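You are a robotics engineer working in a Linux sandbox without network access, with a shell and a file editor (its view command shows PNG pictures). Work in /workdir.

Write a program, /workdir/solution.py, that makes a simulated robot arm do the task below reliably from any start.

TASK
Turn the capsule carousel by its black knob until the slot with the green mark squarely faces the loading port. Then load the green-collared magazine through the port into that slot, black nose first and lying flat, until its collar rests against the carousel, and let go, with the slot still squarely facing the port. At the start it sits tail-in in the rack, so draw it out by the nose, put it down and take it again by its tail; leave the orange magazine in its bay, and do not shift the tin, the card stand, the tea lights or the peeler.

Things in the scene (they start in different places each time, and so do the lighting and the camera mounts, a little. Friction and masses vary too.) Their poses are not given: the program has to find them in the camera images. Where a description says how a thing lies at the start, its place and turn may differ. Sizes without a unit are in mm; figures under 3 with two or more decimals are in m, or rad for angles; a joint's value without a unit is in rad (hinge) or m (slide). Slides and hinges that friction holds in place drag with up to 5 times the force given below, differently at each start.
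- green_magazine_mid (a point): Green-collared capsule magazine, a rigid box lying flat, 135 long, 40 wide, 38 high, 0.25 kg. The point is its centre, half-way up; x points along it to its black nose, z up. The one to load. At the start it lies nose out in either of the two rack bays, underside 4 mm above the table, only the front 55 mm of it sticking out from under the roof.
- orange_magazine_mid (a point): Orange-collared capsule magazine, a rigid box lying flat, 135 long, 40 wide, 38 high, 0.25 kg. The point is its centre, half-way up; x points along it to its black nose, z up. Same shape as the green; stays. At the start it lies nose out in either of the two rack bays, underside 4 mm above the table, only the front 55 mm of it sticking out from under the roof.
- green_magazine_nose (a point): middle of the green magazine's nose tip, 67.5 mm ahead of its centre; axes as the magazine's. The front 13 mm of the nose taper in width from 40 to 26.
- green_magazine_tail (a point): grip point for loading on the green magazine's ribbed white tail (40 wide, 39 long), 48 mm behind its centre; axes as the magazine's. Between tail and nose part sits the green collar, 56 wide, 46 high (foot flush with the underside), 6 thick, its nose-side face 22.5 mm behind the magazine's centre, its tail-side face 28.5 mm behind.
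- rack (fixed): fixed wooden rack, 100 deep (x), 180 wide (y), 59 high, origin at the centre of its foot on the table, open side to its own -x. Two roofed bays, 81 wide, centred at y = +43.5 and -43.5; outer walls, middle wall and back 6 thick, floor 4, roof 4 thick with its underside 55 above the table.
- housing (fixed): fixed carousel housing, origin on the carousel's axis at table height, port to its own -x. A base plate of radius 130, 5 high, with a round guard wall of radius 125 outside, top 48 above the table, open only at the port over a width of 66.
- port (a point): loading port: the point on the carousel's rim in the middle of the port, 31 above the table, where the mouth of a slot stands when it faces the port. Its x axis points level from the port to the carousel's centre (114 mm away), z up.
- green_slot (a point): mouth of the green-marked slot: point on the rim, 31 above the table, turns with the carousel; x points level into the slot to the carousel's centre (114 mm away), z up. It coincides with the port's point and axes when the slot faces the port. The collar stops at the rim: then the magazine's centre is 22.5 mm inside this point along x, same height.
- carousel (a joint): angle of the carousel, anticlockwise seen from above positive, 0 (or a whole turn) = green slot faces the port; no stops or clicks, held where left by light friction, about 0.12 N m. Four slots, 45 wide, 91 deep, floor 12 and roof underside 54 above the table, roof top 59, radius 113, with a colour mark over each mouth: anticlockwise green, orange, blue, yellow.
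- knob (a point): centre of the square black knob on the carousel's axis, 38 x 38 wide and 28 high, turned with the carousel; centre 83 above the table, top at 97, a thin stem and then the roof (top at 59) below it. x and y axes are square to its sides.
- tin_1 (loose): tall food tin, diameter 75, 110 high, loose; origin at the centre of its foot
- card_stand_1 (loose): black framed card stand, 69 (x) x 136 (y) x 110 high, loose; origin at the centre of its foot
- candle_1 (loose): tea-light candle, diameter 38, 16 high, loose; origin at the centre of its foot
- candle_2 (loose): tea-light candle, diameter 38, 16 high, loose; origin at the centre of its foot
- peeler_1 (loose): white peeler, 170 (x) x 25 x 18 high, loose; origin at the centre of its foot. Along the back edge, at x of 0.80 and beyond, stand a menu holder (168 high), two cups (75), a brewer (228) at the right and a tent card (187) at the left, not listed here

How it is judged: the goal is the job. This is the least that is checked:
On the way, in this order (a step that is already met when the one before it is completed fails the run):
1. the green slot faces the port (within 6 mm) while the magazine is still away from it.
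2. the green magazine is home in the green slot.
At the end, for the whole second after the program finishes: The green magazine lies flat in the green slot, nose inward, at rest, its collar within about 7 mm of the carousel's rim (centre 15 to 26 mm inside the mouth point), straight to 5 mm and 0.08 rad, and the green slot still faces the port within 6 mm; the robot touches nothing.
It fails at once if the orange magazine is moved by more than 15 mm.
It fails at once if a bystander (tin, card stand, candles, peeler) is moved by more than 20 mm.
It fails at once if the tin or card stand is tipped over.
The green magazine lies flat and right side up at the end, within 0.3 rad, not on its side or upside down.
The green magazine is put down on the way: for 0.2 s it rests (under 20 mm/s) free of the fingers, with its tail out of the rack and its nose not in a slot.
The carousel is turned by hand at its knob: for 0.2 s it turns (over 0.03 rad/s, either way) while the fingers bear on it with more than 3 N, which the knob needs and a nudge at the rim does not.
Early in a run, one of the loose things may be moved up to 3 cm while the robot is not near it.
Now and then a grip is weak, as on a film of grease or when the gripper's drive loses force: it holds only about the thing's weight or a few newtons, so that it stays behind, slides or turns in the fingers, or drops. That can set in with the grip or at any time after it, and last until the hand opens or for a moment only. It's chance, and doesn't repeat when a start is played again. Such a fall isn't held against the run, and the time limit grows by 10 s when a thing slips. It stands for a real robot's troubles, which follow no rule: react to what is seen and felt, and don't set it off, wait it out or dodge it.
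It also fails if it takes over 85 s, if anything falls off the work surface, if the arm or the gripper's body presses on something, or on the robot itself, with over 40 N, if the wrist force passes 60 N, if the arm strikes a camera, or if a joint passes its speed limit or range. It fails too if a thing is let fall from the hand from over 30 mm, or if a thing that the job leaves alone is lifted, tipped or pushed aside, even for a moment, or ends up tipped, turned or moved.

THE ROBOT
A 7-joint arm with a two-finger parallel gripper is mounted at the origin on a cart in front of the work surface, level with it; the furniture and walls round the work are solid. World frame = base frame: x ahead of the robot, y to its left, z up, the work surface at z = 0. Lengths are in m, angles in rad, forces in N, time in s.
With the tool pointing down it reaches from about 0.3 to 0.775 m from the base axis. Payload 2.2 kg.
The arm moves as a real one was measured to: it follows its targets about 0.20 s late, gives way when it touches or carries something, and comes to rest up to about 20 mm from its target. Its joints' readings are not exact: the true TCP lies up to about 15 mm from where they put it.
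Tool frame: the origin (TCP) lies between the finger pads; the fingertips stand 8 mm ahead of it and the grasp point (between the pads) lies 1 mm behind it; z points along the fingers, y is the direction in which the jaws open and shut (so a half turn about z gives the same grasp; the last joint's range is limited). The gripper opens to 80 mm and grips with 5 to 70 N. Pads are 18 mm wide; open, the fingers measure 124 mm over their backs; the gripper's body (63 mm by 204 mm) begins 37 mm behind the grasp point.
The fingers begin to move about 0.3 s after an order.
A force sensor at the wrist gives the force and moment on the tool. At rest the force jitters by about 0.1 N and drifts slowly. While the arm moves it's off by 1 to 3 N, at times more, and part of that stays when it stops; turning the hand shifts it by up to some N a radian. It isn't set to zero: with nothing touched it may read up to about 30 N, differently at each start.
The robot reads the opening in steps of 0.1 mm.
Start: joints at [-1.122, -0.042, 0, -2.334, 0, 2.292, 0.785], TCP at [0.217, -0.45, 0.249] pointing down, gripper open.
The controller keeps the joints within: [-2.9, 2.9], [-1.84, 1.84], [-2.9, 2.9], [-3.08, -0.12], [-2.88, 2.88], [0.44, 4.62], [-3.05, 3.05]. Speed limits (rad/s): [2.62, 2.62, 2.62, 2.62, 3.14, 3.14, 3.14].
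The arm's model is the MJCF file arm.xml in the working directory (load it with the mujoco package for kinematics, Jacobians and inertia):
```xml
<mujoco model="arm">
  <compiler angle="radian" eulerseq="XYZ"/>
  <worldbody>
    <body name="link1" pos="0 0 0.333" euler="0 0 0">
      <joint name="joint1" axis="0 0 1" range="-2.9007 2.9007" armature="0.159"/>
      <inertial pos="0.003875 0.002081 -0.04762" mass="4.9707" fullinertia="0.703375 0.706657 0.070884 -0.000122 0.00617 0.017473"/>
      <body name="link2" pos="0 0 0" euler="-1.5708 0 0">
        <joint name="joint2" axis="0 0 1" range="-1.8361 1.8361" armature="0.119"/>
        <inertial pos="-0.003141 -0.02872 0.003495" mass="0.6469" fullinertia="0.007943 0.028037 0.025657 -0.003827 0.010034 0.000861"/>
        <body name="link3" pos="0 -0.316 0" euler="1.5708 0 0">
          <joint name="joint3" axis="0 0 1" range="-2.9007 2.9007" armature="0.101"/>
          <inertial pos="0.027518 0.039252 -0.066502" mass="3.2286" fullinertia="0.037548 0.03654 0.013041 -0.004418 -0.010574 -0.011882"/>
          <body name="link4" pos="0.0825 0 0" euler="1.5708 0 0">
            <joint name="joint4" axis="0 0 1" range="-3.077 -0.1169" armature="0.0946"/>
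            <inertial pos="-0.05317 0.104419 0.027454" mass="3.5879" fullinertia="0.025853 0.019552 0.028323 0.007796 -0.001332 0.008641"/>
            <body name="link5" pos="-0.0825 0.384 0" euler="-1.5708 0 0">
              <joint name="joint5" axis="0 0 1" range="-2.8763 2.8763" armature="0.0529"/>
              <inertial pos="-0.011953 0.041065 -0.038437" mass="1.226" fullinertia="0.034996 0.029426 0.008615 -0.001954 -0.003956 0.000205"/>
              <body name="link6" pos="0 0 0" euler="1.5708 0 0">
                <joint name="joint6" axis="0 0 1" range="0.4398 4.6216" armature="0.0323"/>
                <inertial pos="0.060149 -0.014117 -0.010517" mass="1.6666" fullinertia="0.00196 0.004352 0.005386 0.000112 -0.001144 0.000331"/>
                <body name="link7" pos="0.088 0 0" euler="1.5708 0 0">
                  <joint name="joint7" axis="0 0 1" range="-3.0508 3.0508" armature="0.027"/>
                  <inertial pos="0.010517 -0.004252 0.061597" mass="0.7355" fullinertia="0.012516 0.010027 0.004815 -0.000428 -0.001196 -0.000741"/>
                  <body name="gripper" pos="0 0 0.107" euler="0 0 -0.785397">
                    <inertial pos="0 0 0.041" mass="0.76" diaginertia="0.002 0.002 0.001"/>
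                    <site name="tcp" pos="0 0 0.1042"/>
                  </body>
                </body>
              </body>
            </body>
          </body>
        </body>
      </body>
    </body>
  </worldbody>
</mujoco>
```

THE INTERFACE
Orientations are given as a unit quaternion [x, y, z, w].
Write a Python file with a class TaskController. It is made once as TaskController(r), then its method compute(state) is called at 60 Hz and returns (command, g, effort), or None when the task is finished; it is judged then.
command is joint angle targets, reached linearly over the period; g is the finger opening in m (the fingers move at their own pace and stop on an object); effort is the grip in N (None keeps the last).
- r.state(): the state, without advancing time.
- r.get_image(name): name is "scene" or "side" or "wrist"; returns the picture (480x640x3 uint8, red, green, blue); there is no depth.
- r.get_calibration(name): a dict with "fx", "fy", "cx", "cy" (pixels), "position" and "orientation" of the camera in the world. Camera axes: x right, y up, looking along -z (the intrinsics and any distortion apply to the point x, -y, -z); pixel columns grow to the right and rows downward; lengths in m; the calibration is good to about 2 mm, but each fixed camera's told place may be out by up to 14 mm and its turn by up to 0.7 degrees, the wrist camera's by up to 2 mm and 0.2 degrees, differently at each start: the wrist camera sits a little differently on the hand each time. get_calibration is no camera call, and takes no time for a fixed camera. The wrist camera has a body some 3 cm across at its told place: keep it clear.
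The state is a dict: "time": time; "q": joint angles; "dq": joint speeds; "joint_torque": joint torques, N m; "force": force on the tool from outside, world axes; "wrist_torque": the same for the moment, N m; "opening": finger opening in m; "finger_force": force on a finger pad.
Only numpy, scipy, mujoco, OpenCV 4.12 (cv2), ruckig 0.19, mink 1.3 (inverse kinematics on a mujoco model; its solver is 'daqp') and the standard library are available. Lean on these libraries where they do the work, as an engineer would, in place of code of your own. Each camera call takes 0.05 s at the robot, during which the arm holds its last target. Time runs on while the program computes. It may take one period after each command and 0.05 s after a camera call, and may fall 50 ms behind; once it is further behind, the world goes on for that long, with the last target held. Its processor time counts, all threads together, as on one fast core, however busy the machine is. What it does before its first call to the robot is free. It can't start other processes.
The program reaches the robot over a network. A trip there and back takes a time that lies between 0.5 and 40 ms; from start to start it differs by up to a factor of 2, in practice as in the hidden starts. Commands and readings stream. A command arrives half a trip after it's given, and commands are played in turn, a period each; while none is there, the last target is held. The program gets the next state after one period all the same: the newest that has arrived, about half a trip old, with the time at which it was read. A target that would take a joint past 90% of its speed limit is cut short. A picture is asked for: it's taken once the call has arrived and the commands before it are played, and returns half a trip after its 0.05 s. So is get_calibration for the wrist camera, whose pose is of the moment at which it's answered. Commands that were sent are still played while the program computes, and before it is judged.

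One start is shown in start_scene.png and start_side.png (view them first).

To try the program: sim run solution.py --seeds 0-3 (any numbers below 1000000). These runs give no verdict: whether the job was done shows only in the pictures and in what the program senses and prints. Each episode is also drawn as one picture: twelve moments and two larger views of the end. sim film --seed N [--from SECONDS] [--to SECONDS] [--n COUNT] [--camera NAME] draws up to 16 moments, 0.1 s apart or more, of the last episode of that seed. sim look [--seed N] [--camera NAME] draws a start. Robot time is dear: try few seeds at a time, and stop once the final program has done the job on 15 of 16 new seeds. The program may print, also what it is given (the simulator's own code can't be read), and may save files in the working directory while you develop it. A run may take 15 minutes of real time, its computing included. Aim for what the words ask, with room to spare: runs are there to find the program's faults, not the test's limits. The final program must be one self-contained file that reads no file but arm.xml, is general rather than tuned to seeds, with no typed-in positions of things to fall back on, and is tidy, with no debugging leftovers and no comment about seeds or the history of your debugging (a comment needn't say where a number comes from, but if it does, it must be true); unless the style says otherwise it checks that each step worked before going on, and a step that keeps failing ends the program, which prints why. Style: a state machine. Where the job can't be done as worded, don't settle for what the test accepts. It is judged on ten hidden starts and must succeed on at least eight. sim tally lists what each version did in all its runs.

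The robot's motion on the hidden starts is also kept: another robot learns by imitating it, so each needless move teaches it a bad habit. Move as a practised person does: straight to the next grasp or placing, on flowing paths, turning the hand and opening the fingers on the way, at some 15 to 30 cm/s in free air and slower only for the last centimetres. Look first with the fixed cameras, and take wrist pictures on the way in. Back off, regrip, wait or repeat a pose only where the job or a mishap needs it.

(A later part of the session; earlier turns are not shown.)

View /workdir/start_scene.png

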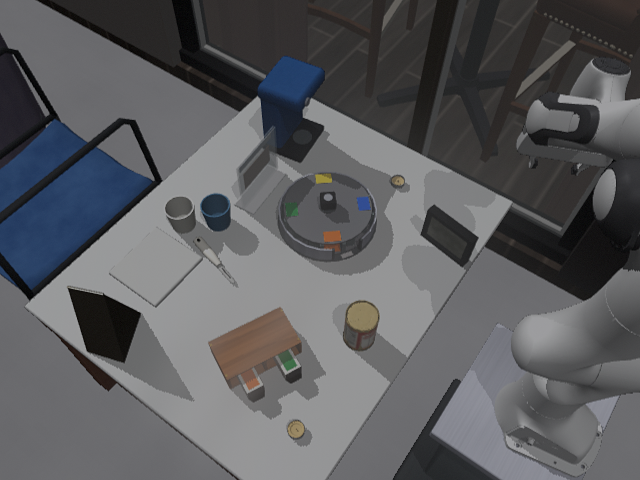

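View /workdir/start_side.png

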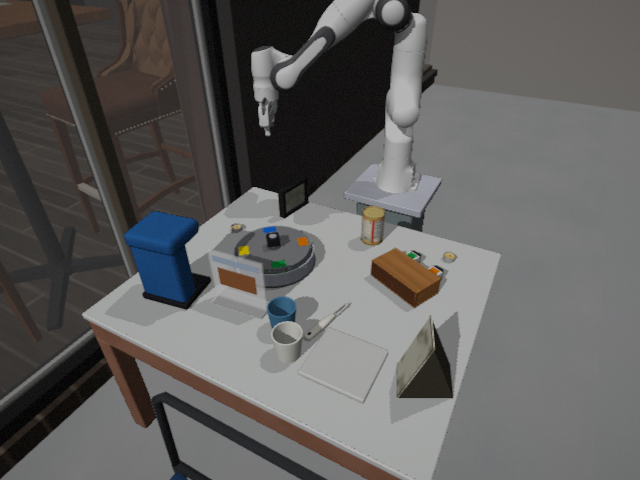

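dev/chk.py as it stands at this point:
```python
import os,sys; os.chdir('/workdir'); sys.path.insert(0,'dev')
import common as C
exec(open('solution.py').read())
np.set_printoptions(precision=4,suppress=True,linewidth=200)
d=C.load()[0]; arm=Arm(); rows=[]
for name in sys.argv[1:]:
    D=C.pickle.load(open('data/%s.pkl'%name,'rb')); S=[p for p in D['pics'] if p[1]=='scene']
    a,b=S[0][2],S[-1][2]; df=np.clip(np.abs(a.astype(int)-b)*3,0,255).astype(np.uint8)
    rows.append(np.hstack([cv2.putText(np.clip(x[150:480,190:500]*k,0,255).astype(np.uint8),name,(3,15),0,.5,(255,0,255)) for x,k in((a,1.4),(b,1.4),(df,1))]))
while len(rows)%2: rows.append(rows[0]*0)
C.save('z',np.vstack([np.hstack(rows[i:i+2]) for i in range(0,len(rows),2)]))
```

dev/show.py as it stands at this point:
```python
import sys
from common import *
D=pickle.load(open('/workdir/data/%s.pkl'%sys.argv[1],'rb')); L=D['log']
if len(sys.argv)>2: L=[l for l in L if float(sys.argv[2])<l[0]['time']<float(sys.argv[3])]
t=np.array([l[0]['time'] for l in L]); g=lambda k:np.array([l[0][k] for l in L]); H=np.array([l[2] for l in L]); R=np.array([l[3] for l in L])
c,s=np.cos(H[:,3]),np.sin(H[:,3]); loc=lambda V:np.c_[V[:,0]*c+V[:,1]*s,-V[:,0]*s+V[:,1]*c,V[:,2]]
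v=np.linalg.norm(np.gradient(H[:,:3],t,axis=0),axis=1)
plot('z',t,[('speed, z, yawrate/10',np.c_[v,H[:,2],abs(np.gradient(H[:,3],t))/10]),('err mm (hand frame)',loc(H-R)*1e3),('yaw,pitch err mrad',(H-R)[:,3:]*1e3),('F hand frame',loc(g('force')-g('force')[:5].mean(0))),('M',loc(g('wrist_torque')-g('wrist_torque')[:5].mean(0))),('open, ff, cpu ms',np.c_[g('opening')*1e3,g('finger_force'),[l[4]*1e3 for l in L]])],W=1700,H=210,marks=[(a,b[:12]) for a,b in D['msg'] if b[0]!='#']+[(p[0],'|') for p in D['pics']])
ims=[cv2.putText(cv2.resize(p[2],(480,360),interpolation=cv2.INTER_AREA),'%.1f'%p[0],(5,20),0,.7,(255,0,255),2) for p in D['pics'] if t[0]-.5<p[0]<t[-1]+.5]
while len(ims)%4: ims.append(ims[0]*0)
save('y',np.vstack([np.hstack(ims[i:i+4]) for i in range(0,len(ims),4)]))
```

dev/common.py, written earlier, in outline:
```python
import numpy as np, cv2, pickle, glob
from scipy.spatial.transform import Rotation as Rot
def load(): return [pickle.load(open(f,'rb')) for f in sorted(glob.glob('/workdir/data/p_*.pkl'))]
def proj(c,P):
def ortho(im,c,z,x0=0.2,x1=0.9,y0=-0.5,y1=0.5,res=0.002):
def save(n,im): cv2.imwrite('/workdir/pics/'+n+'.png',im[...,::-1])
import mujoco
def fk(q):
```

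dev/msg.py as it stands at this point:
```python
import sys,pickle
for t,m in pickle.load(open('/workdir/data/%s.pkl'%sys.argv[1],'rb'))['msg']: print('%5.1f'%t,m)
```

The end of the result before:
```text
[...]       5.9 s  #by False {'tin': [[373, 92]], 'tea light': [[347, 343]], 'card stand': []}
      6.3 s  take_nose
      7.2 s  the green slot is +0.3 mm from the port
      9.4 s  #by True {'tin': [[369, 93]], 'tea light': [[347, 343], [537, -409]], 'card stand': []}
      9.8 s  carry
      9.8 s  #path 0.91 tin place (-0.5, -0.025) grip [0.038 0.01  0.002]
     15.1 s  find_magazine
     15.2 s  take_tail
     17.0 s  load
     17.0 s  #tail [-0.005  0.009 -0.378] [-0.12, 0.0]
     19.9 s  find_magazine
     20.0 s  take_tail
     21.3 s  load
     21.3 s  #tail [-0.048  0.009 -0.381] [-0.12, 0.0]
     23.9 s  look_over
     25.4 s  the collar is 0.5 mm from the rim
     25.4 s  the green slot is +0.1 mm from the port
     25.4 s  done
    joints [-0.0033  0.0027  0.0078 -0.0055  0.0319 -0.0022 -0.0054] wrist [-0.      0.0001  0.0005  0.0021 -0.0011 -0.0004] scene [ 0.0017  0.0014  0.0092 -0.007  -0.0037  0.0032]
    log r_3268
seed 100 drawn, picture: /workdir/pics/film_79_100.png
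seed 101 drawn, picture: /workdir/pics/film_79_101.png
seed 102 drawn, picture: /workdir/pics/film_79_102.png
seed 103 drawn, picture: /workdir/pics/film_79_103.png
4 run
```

```bash
cd /workdir/dev; python msg.py r_14776; python chk.py r_16990 r_14774 r_14776 r_3268; cp ../pics/z.png ../pics/w.png; python show.py r_14776 17 31; sim tally | tail -2
```

View /workdir/pics/w.png

View /workdir/pics/z.png

View /workdir/pics/film_79_102.png

```text
  0.0 survey
  0.1 #o marks True [0.6481, -0.035, -0.0099] j[0, 0, 0, 0, 0, 0, 0]
  0.1 #o rack True [0.5441, 0.2511, 0.0731] j[0, 0, 0, 0, 0, 0, 0]
  0.1 #o tab True [0.6461, -0.0322, 2.3192] j[0, 0, 0, 0, 0, 0, 0]
  0.1 take_knob
  2.4 #o marks True [0.6506, -0.0368, -0.0089] j[4, 2, 7, -4, 26, -4, 3]
  2.8 #o marks True [0.652, -0.036, -0.0089] j[4, 4, 7, -3, 29, -3, 0]
  3.4 #by True {'tin': [[386, 141]], 'tea light': [[355, 271]], 'card stand': []}
  3.9 turn_knob
  6.7 #o marks True [0.6504, -0.0338, 2.3165] j[1, 3, 10, -3, 31, -6, -1]
  6.7 the green slot is +0.4 mm from the port
  6.8 #by False {'tin': [[384, 143]], 'tea light': [[353, 273]], 'card stand': []}
  7.3 take_nose
  8.5 #o marks True [0.6506, -0.0337, 2.3204] j[1, 3, 11, -2, 30, -7, 0]
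  8.5 #o tab True [0.6506, -0.0338, 2.3252] j[1, 3, 11, -2, 30, -6, 0]
  8.5 the green slot is +0.6 mm from the port
  8.9 #o rack True [0.5478, 0.2494, 0.0748] j[1, 4, 11, -2, 30, -7, -1]
  8.9 #o magazine True [0.5141, 0.2037, 0.023, 3.2195, 0.0, -0.0] j[1, 3, 10, -2, 30, -7, -1]
  9.3 #o rack True [0.5472, 0.2498, 0.0747] j[2, 3, 9, -3, 32, -6, -1]
  9.3 #o magazine True [0.5134, 0.2041, 0.0229, 3.2295, 0.0002, 0.0001] j[1, 3, 7, -3, 33, -6, -2]
 10.0 #by True {'tin': [[384, 143]], 'tea light': [[353, 272], [521, -403]], 'card stand': []}
 10.4 carry
 10.5 #path 0.47 tin place (-0.25, -0.025) grip [0.032 0.013 0.2  ]
 11.3 #o magazine True [0.4733, 0.2072, 0.0282, 3.2172, -0.0431, -0.0027] j[1, 3, 7, -3, 33, -6, -2]
 11.3 #g [-0.0018  0.0012  0.0371]
 12.1 #o magazine True [0.4567, 0.2134, 0.0442, 3.207, -0.2951, -0.0059] j[1, 3, 7, -3, 33, -6, -2]
 12.1 #g [-0.0016  0.0012  0.0302]
 12.8 #o magazine True [0.4491, 0.2174, 0.0563, 3.1526, -0.5949, -0.0057] j[1, 3, 7, -3, 33, -6, -2]
 12.8 #g [ 0.0011  0.0002 -0.0111]
 13.5 #o magazine True [0.4381, 0.2226, 0.0684, 3.0535, -0.8386, -0.0032] j[0, 3, 7, -3, 32, -6, -1]
 13.5 #g [ 0.0012  0.0001 -0.0064]
 14.2 #o magazine True [0.4328, 0.2292, 0.1175, 2.9058, -0.9213, -0.0052] j[0, 3, 7, -3, 32, -6, -1]
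 14.2 #g [ 0.0013  0.0001 -0.0033]
 14.9 #o magazine True [0.4684, 0.1922, 0.142, 3.2751, -0.5069, -0.006] j[0, 3, 8, -3, 32, -6, -1]
 14.9 #g [ 0.0012  0.     -0.0051]
 15.6 #o magazine True [0.4904, 0.1502, 0.1275, 4.0477, -0.18, 0.0001] j[0, 3, 7, -3, 32, -6, -1]
 15.6 #g [ 0.001   0.0001 -0.0064]
 16.3 #o magazine True [0.4827, 0.1182, 0.0837, 4.8272, -0.0361, -0.0014] j[0, 3, 7, -3, 32, -6, -1]
 16.3 #g [ 0.001   0.0001 -0.0072]
 17.6 find_magazine
 17.7 #o magazine True [0.5006, 0.1117, 0.0185, 5.225, -0.0049, 0.0005] j[0, 3, 7, -3, 32, -7, -1]
 17.7 take_tail
 19.0 load
 19.0 #tail [-0.005  0.008  0.001] [0.0, 0.0]
 19.9 #o magazine True [0.5166, 0.1034, 0.0332, 5.4261, 0.0056, 0.0071] j[0, 3, 7, -3, 32, -7, -1]
 19.9 #g [0.0013 0.0007 0.0055]
 21.5 find_magazine
 21.6 #o magazine True [0.5532, 0.0656, 0.0269, 5.4587, -0.116, 0.0008] j[0, 3, 7, -3, 32, -6, -1]
 21.6 take_tail
 23.4 load
 23.4 #tail [-0.049  0.01  -0.   ] [0.0, 0.0]
 24.1 look_over
 25.3 #o marks True [0.6501, -0.0368, 2.3161] j[-1, 4, 9, -3, 30, -6, 0]
 25.3 #o magazine True [0.5528, 0.0663, 0.0263, 5.4681, -0.0888, 0.0004] j[-1, 4, 8, -3, 30, -6, 0]
 25.3 the collar is 50.2 mm from the rim
 25.3 take_tail
 26.9 load
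 26.9 #tail [-0.049  0.01  -0.001] [0.0, 0.0]
 29.1 look_over
 30.4 #o marks True [0.65, -0.0367, 2.3155] j[-1, 4, 8, -3, 31, -6, -1]
 30.4 #o magazine True [0.5854, 0.0301, 0.0317, 5.4725, -0.0153, -0.0] j[-1, 4, 8, -3, 31, -6, -1]
 30.4 the collar is 1.5 mm from the rim
 30.4 the green slot is +0.7 mm from the port
 30.4 done
version 8, dev/logged.py: 4 runs, on seeds 100-103; peak wrist force 11 N, highest fall 0 mm, largest shift of a thing to be left alone 0 mm
The program as it stands hasn't run.
```

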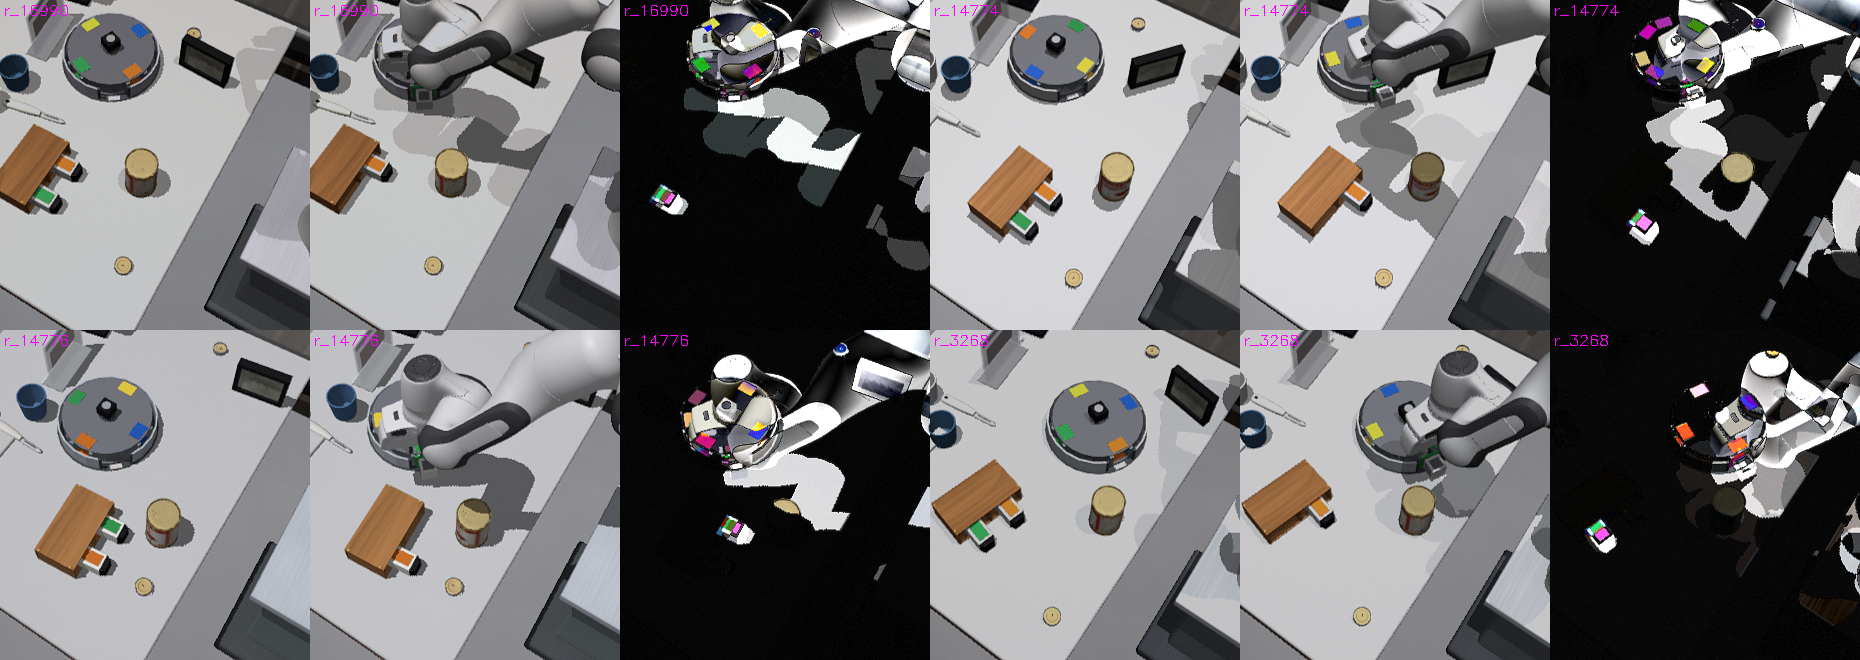

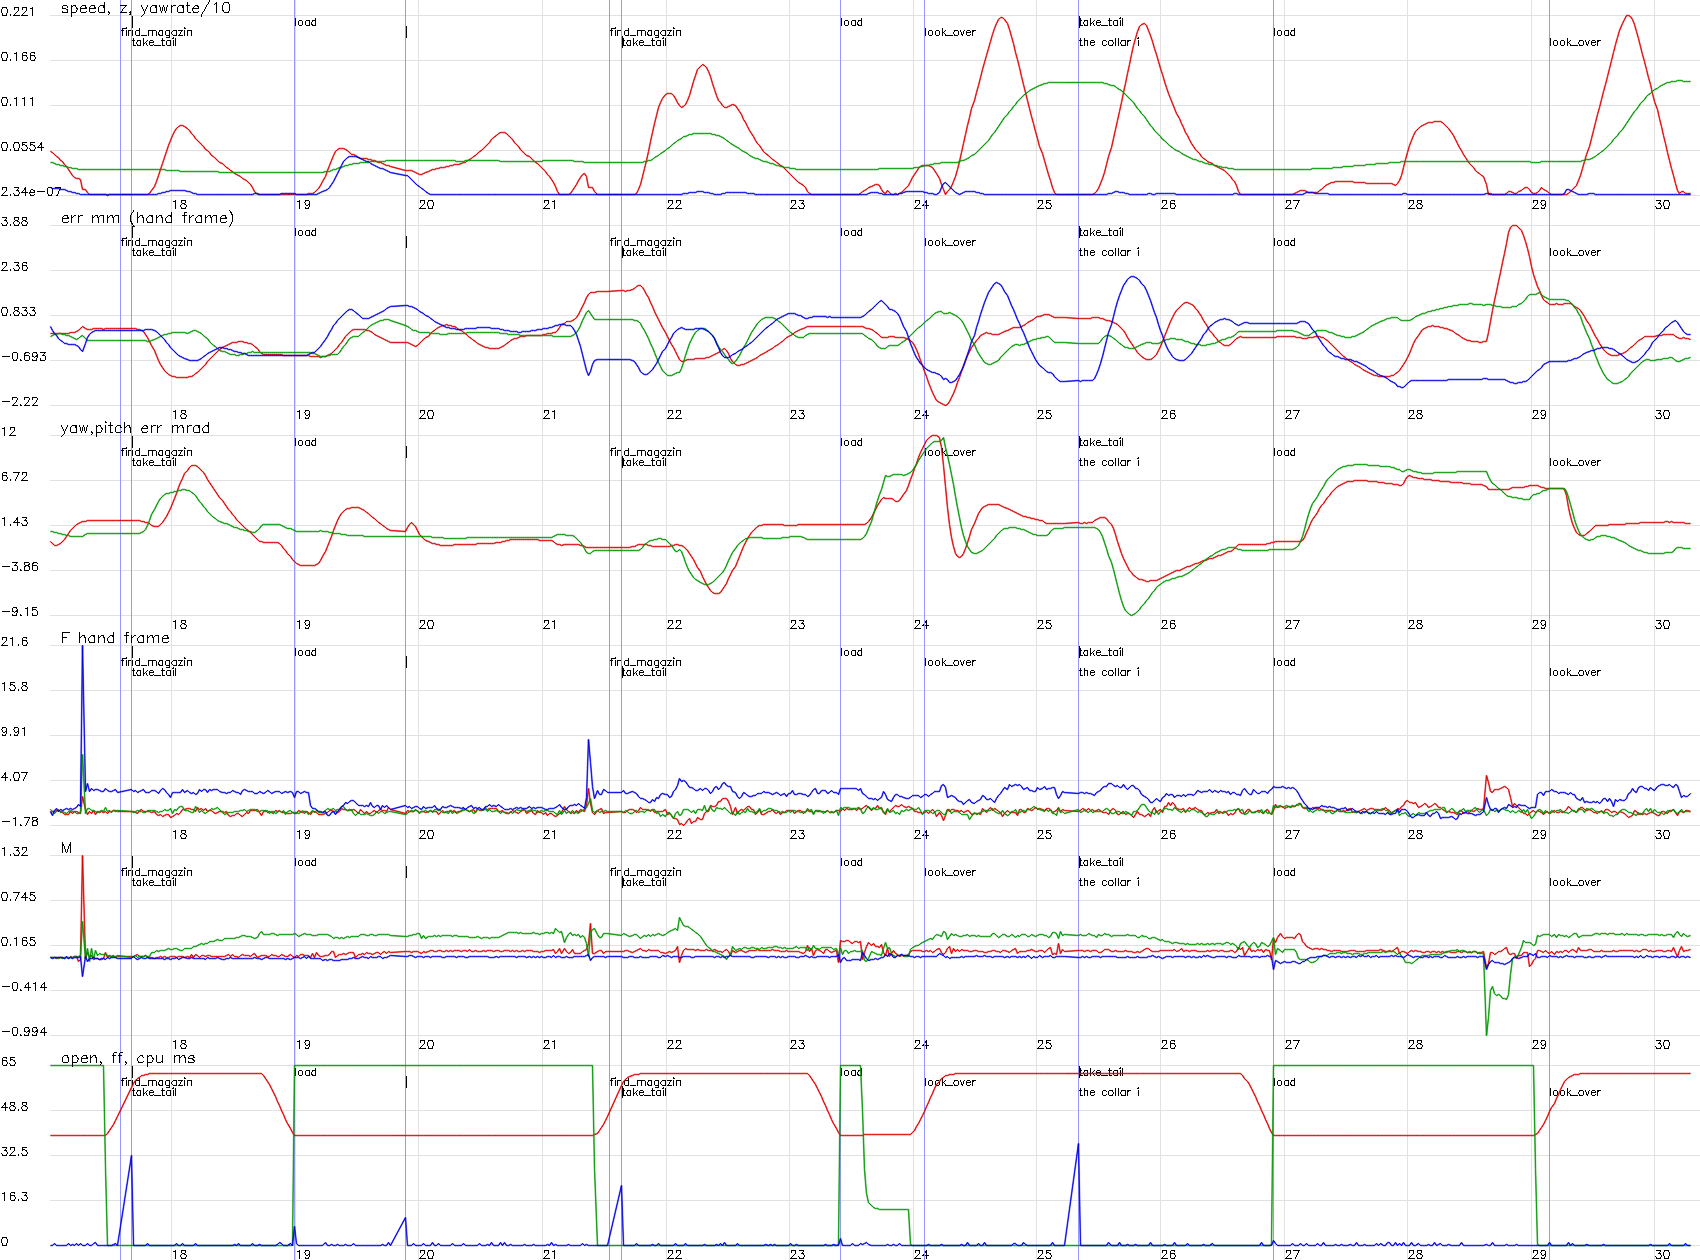

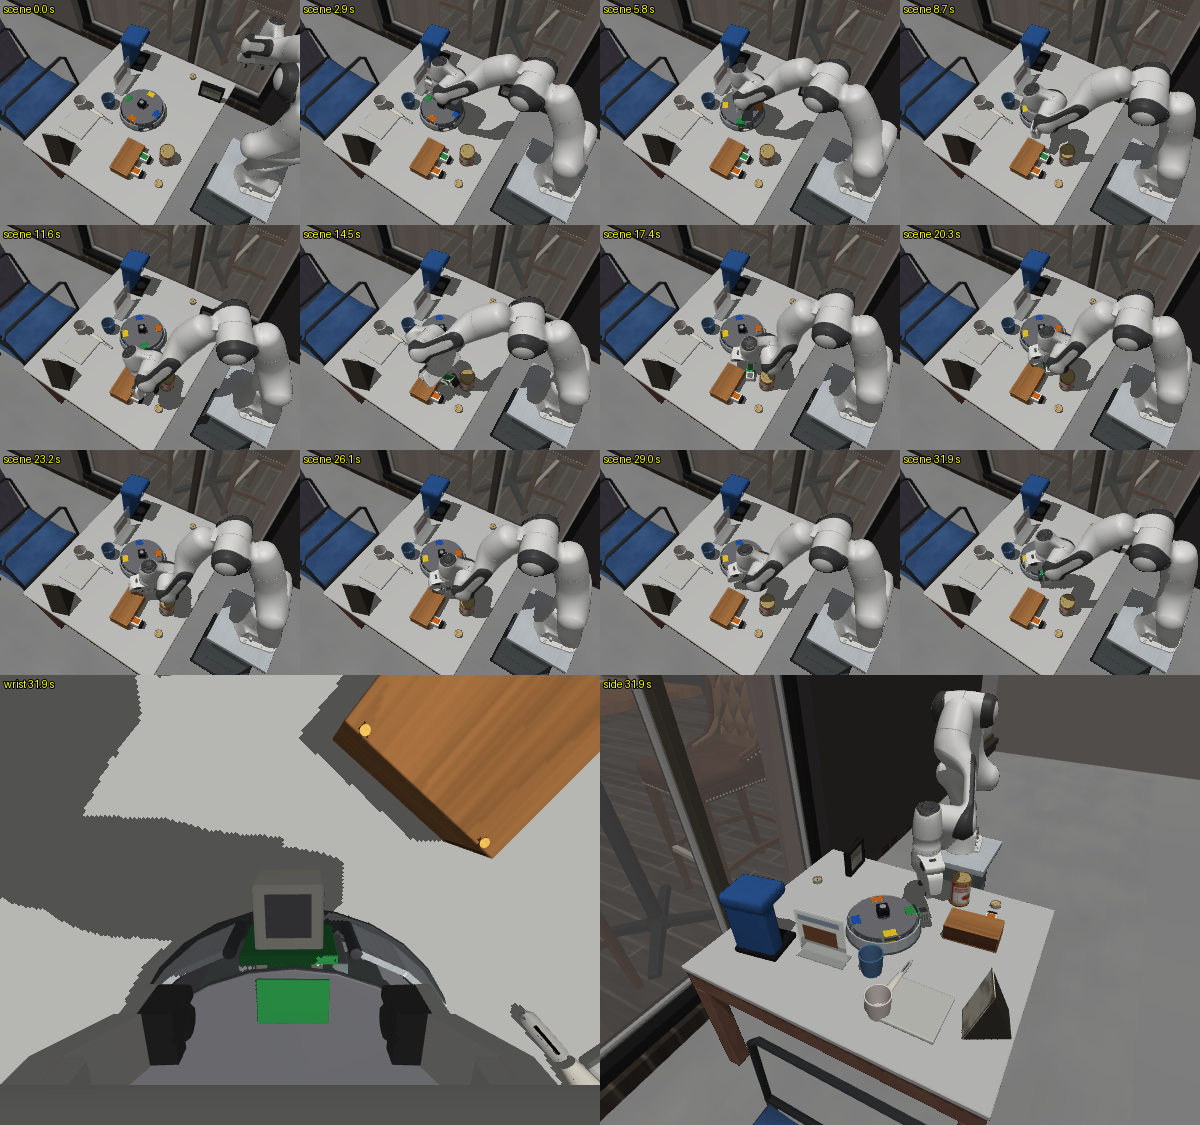

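```bash
cd /workdir/dev; cat > sc.py <<'E'
import sys
from common import *
rows=[]
for n in sys.argv[1:]:
    D=pickle.load(open('/workdir/data/%s.pkl'%n,'rb')); P=[p for p in D['pics'] if p[1]=='scene']
    print([ (p[5][7:13]*1e3).round(1).tolist() for p in P[:4]])
    rows.append(np.hstack([cv2.resize(np.clip(p[2][140:440,230:500]*1.3,0,255).astype(np.uint8),None,fx=1.7,fy=1.7) for p in P[:4]]))
save('z',np.vstack(rows))
E
python sc.py r_3268 r_14774; python msg.py r_14774 | sed -n 12,40p
```

View /workdir/pics/z.png

```text
[[0.0, 0.0, 0.0, 0.0, 0.0, 0.0], [1.9, 0.7, 8.9, -6.6, -3.9, 2.7], [1.2, 1.6, 9.1, -6.9, -4.2, 1.7], [1.4, 1.4, 9.3, -7.1, -4.1, 2.1]]
[[0.0, 0.0, 0.0, 0.0, 0.0, 0.0], [-3.2, -5.6, 8.6, -5.9, 1.3, 1.6], [-2.7, -6.5, 8.4, -5.7, 1.3, 1.7], [-2.1, -7.1, 8.4, -5.6, 2.0, 3.3]]
  6.6 #by False {'tin': [[360, 66]], 'tea light': [[324, 299]], 'card stand': [[432, -264, 2620]]}
  7.0 take_nose
  8.2 #o marks True [0.6698, -0.1658, -3.7706] j[7, 6, 9, -6, 27, 1, 3]
  8.2 #o tab False [0.6698, -0.1658, 2.5081] j[7, 6, 9, -6, 27, 1, 3]
  8.2 the green slot is -0.5 mm from the port
  9.7 #o rack True [0.5482, 0.2111, -0.0927] j[7, 8, 8, -3, 28, 1, 3]
  9.7 #o magazine True [0.5147, 0.2584, 0.023, 3.0476, -0.0, 0.0] j[6, 7, 8, -4, 28, 1, 2]
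 10.1 #o rack True [0.5479, 0.2103, -0.0913] j[7, 7, 6, -4, 30, 1, 0]
 10.1 #o magazine True [0.514, 0.2581, 0.023, 3.048, 0.0001, 0.0001] j[7, 7, 5, -4, 31, 1, -1]
 10.7 #by True {'tin': [[360, 66]], 'tea light': [[543, -392], [325, 298]], 'card stand': [[424, -261, 2429]]}
 11.2 carry
 11.2 #path 0.92 orange magazine place (0.0, 0.0) grip [0.038 0.011 0.002]
 12.0 #o magazine True [0.4755, 0.2568, 0.0235, 3.2303, -0.0204, 0.0017] j[7, 7, 4, -4, 31, 1, -1]
 12.0 #g [-0.0001  0.0002 -0.0171]
 12.8 #o magazine True [0.4272, 0.2473, 0.0283, 3.6282, -0.1428, 0.0026] j[7, 8, 4, -3, 31, 1, -1]
 12.8 #g [-0.0008  0.0011 -0.1346]
 12.8 the magazine has slipped or caught
 13.2 #o magazine True [0.4154, 0.2398, 0.0335, 3.837, -0.2294, 0.0006] j[7, 8, 4, -3, 31, 0, -1]
 13.2 #g [-0.0006  0.0007 -0.0889]
 14.4 find_magazine
 14.5 #o magazine True [0.4179, 0.2428, 0.0189, 3.8512, -0.0027, 0.0015] j[7, 8, 5, -3, 31, 0, -1]
 14.5 take_tail
 16.8 load
 16.8 #tail [-0.049  0.01   0.001] [0.0, 0.06]
 20.9 #o magazine True [0.5192, -0.0561, 0.0418, 5.6425, -0.017, 0.0017] j[7, 8, 5, -3, 31, 0, -1]
 20.9 #g [ 0.0006  0.0001 -0.0175]
 23.3 look_over
 24.6 #o marks True [0.6698, -0.1681, -3.7722] j[7, 8, 5, -3, 30, 1, 0]
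 24.6 #o magazine True [0.5954, -0.1133, 0.0321, 5.6475, -0.0263, -0.0001] j[6, 8, 5, -3, 30, 1, 0]
```

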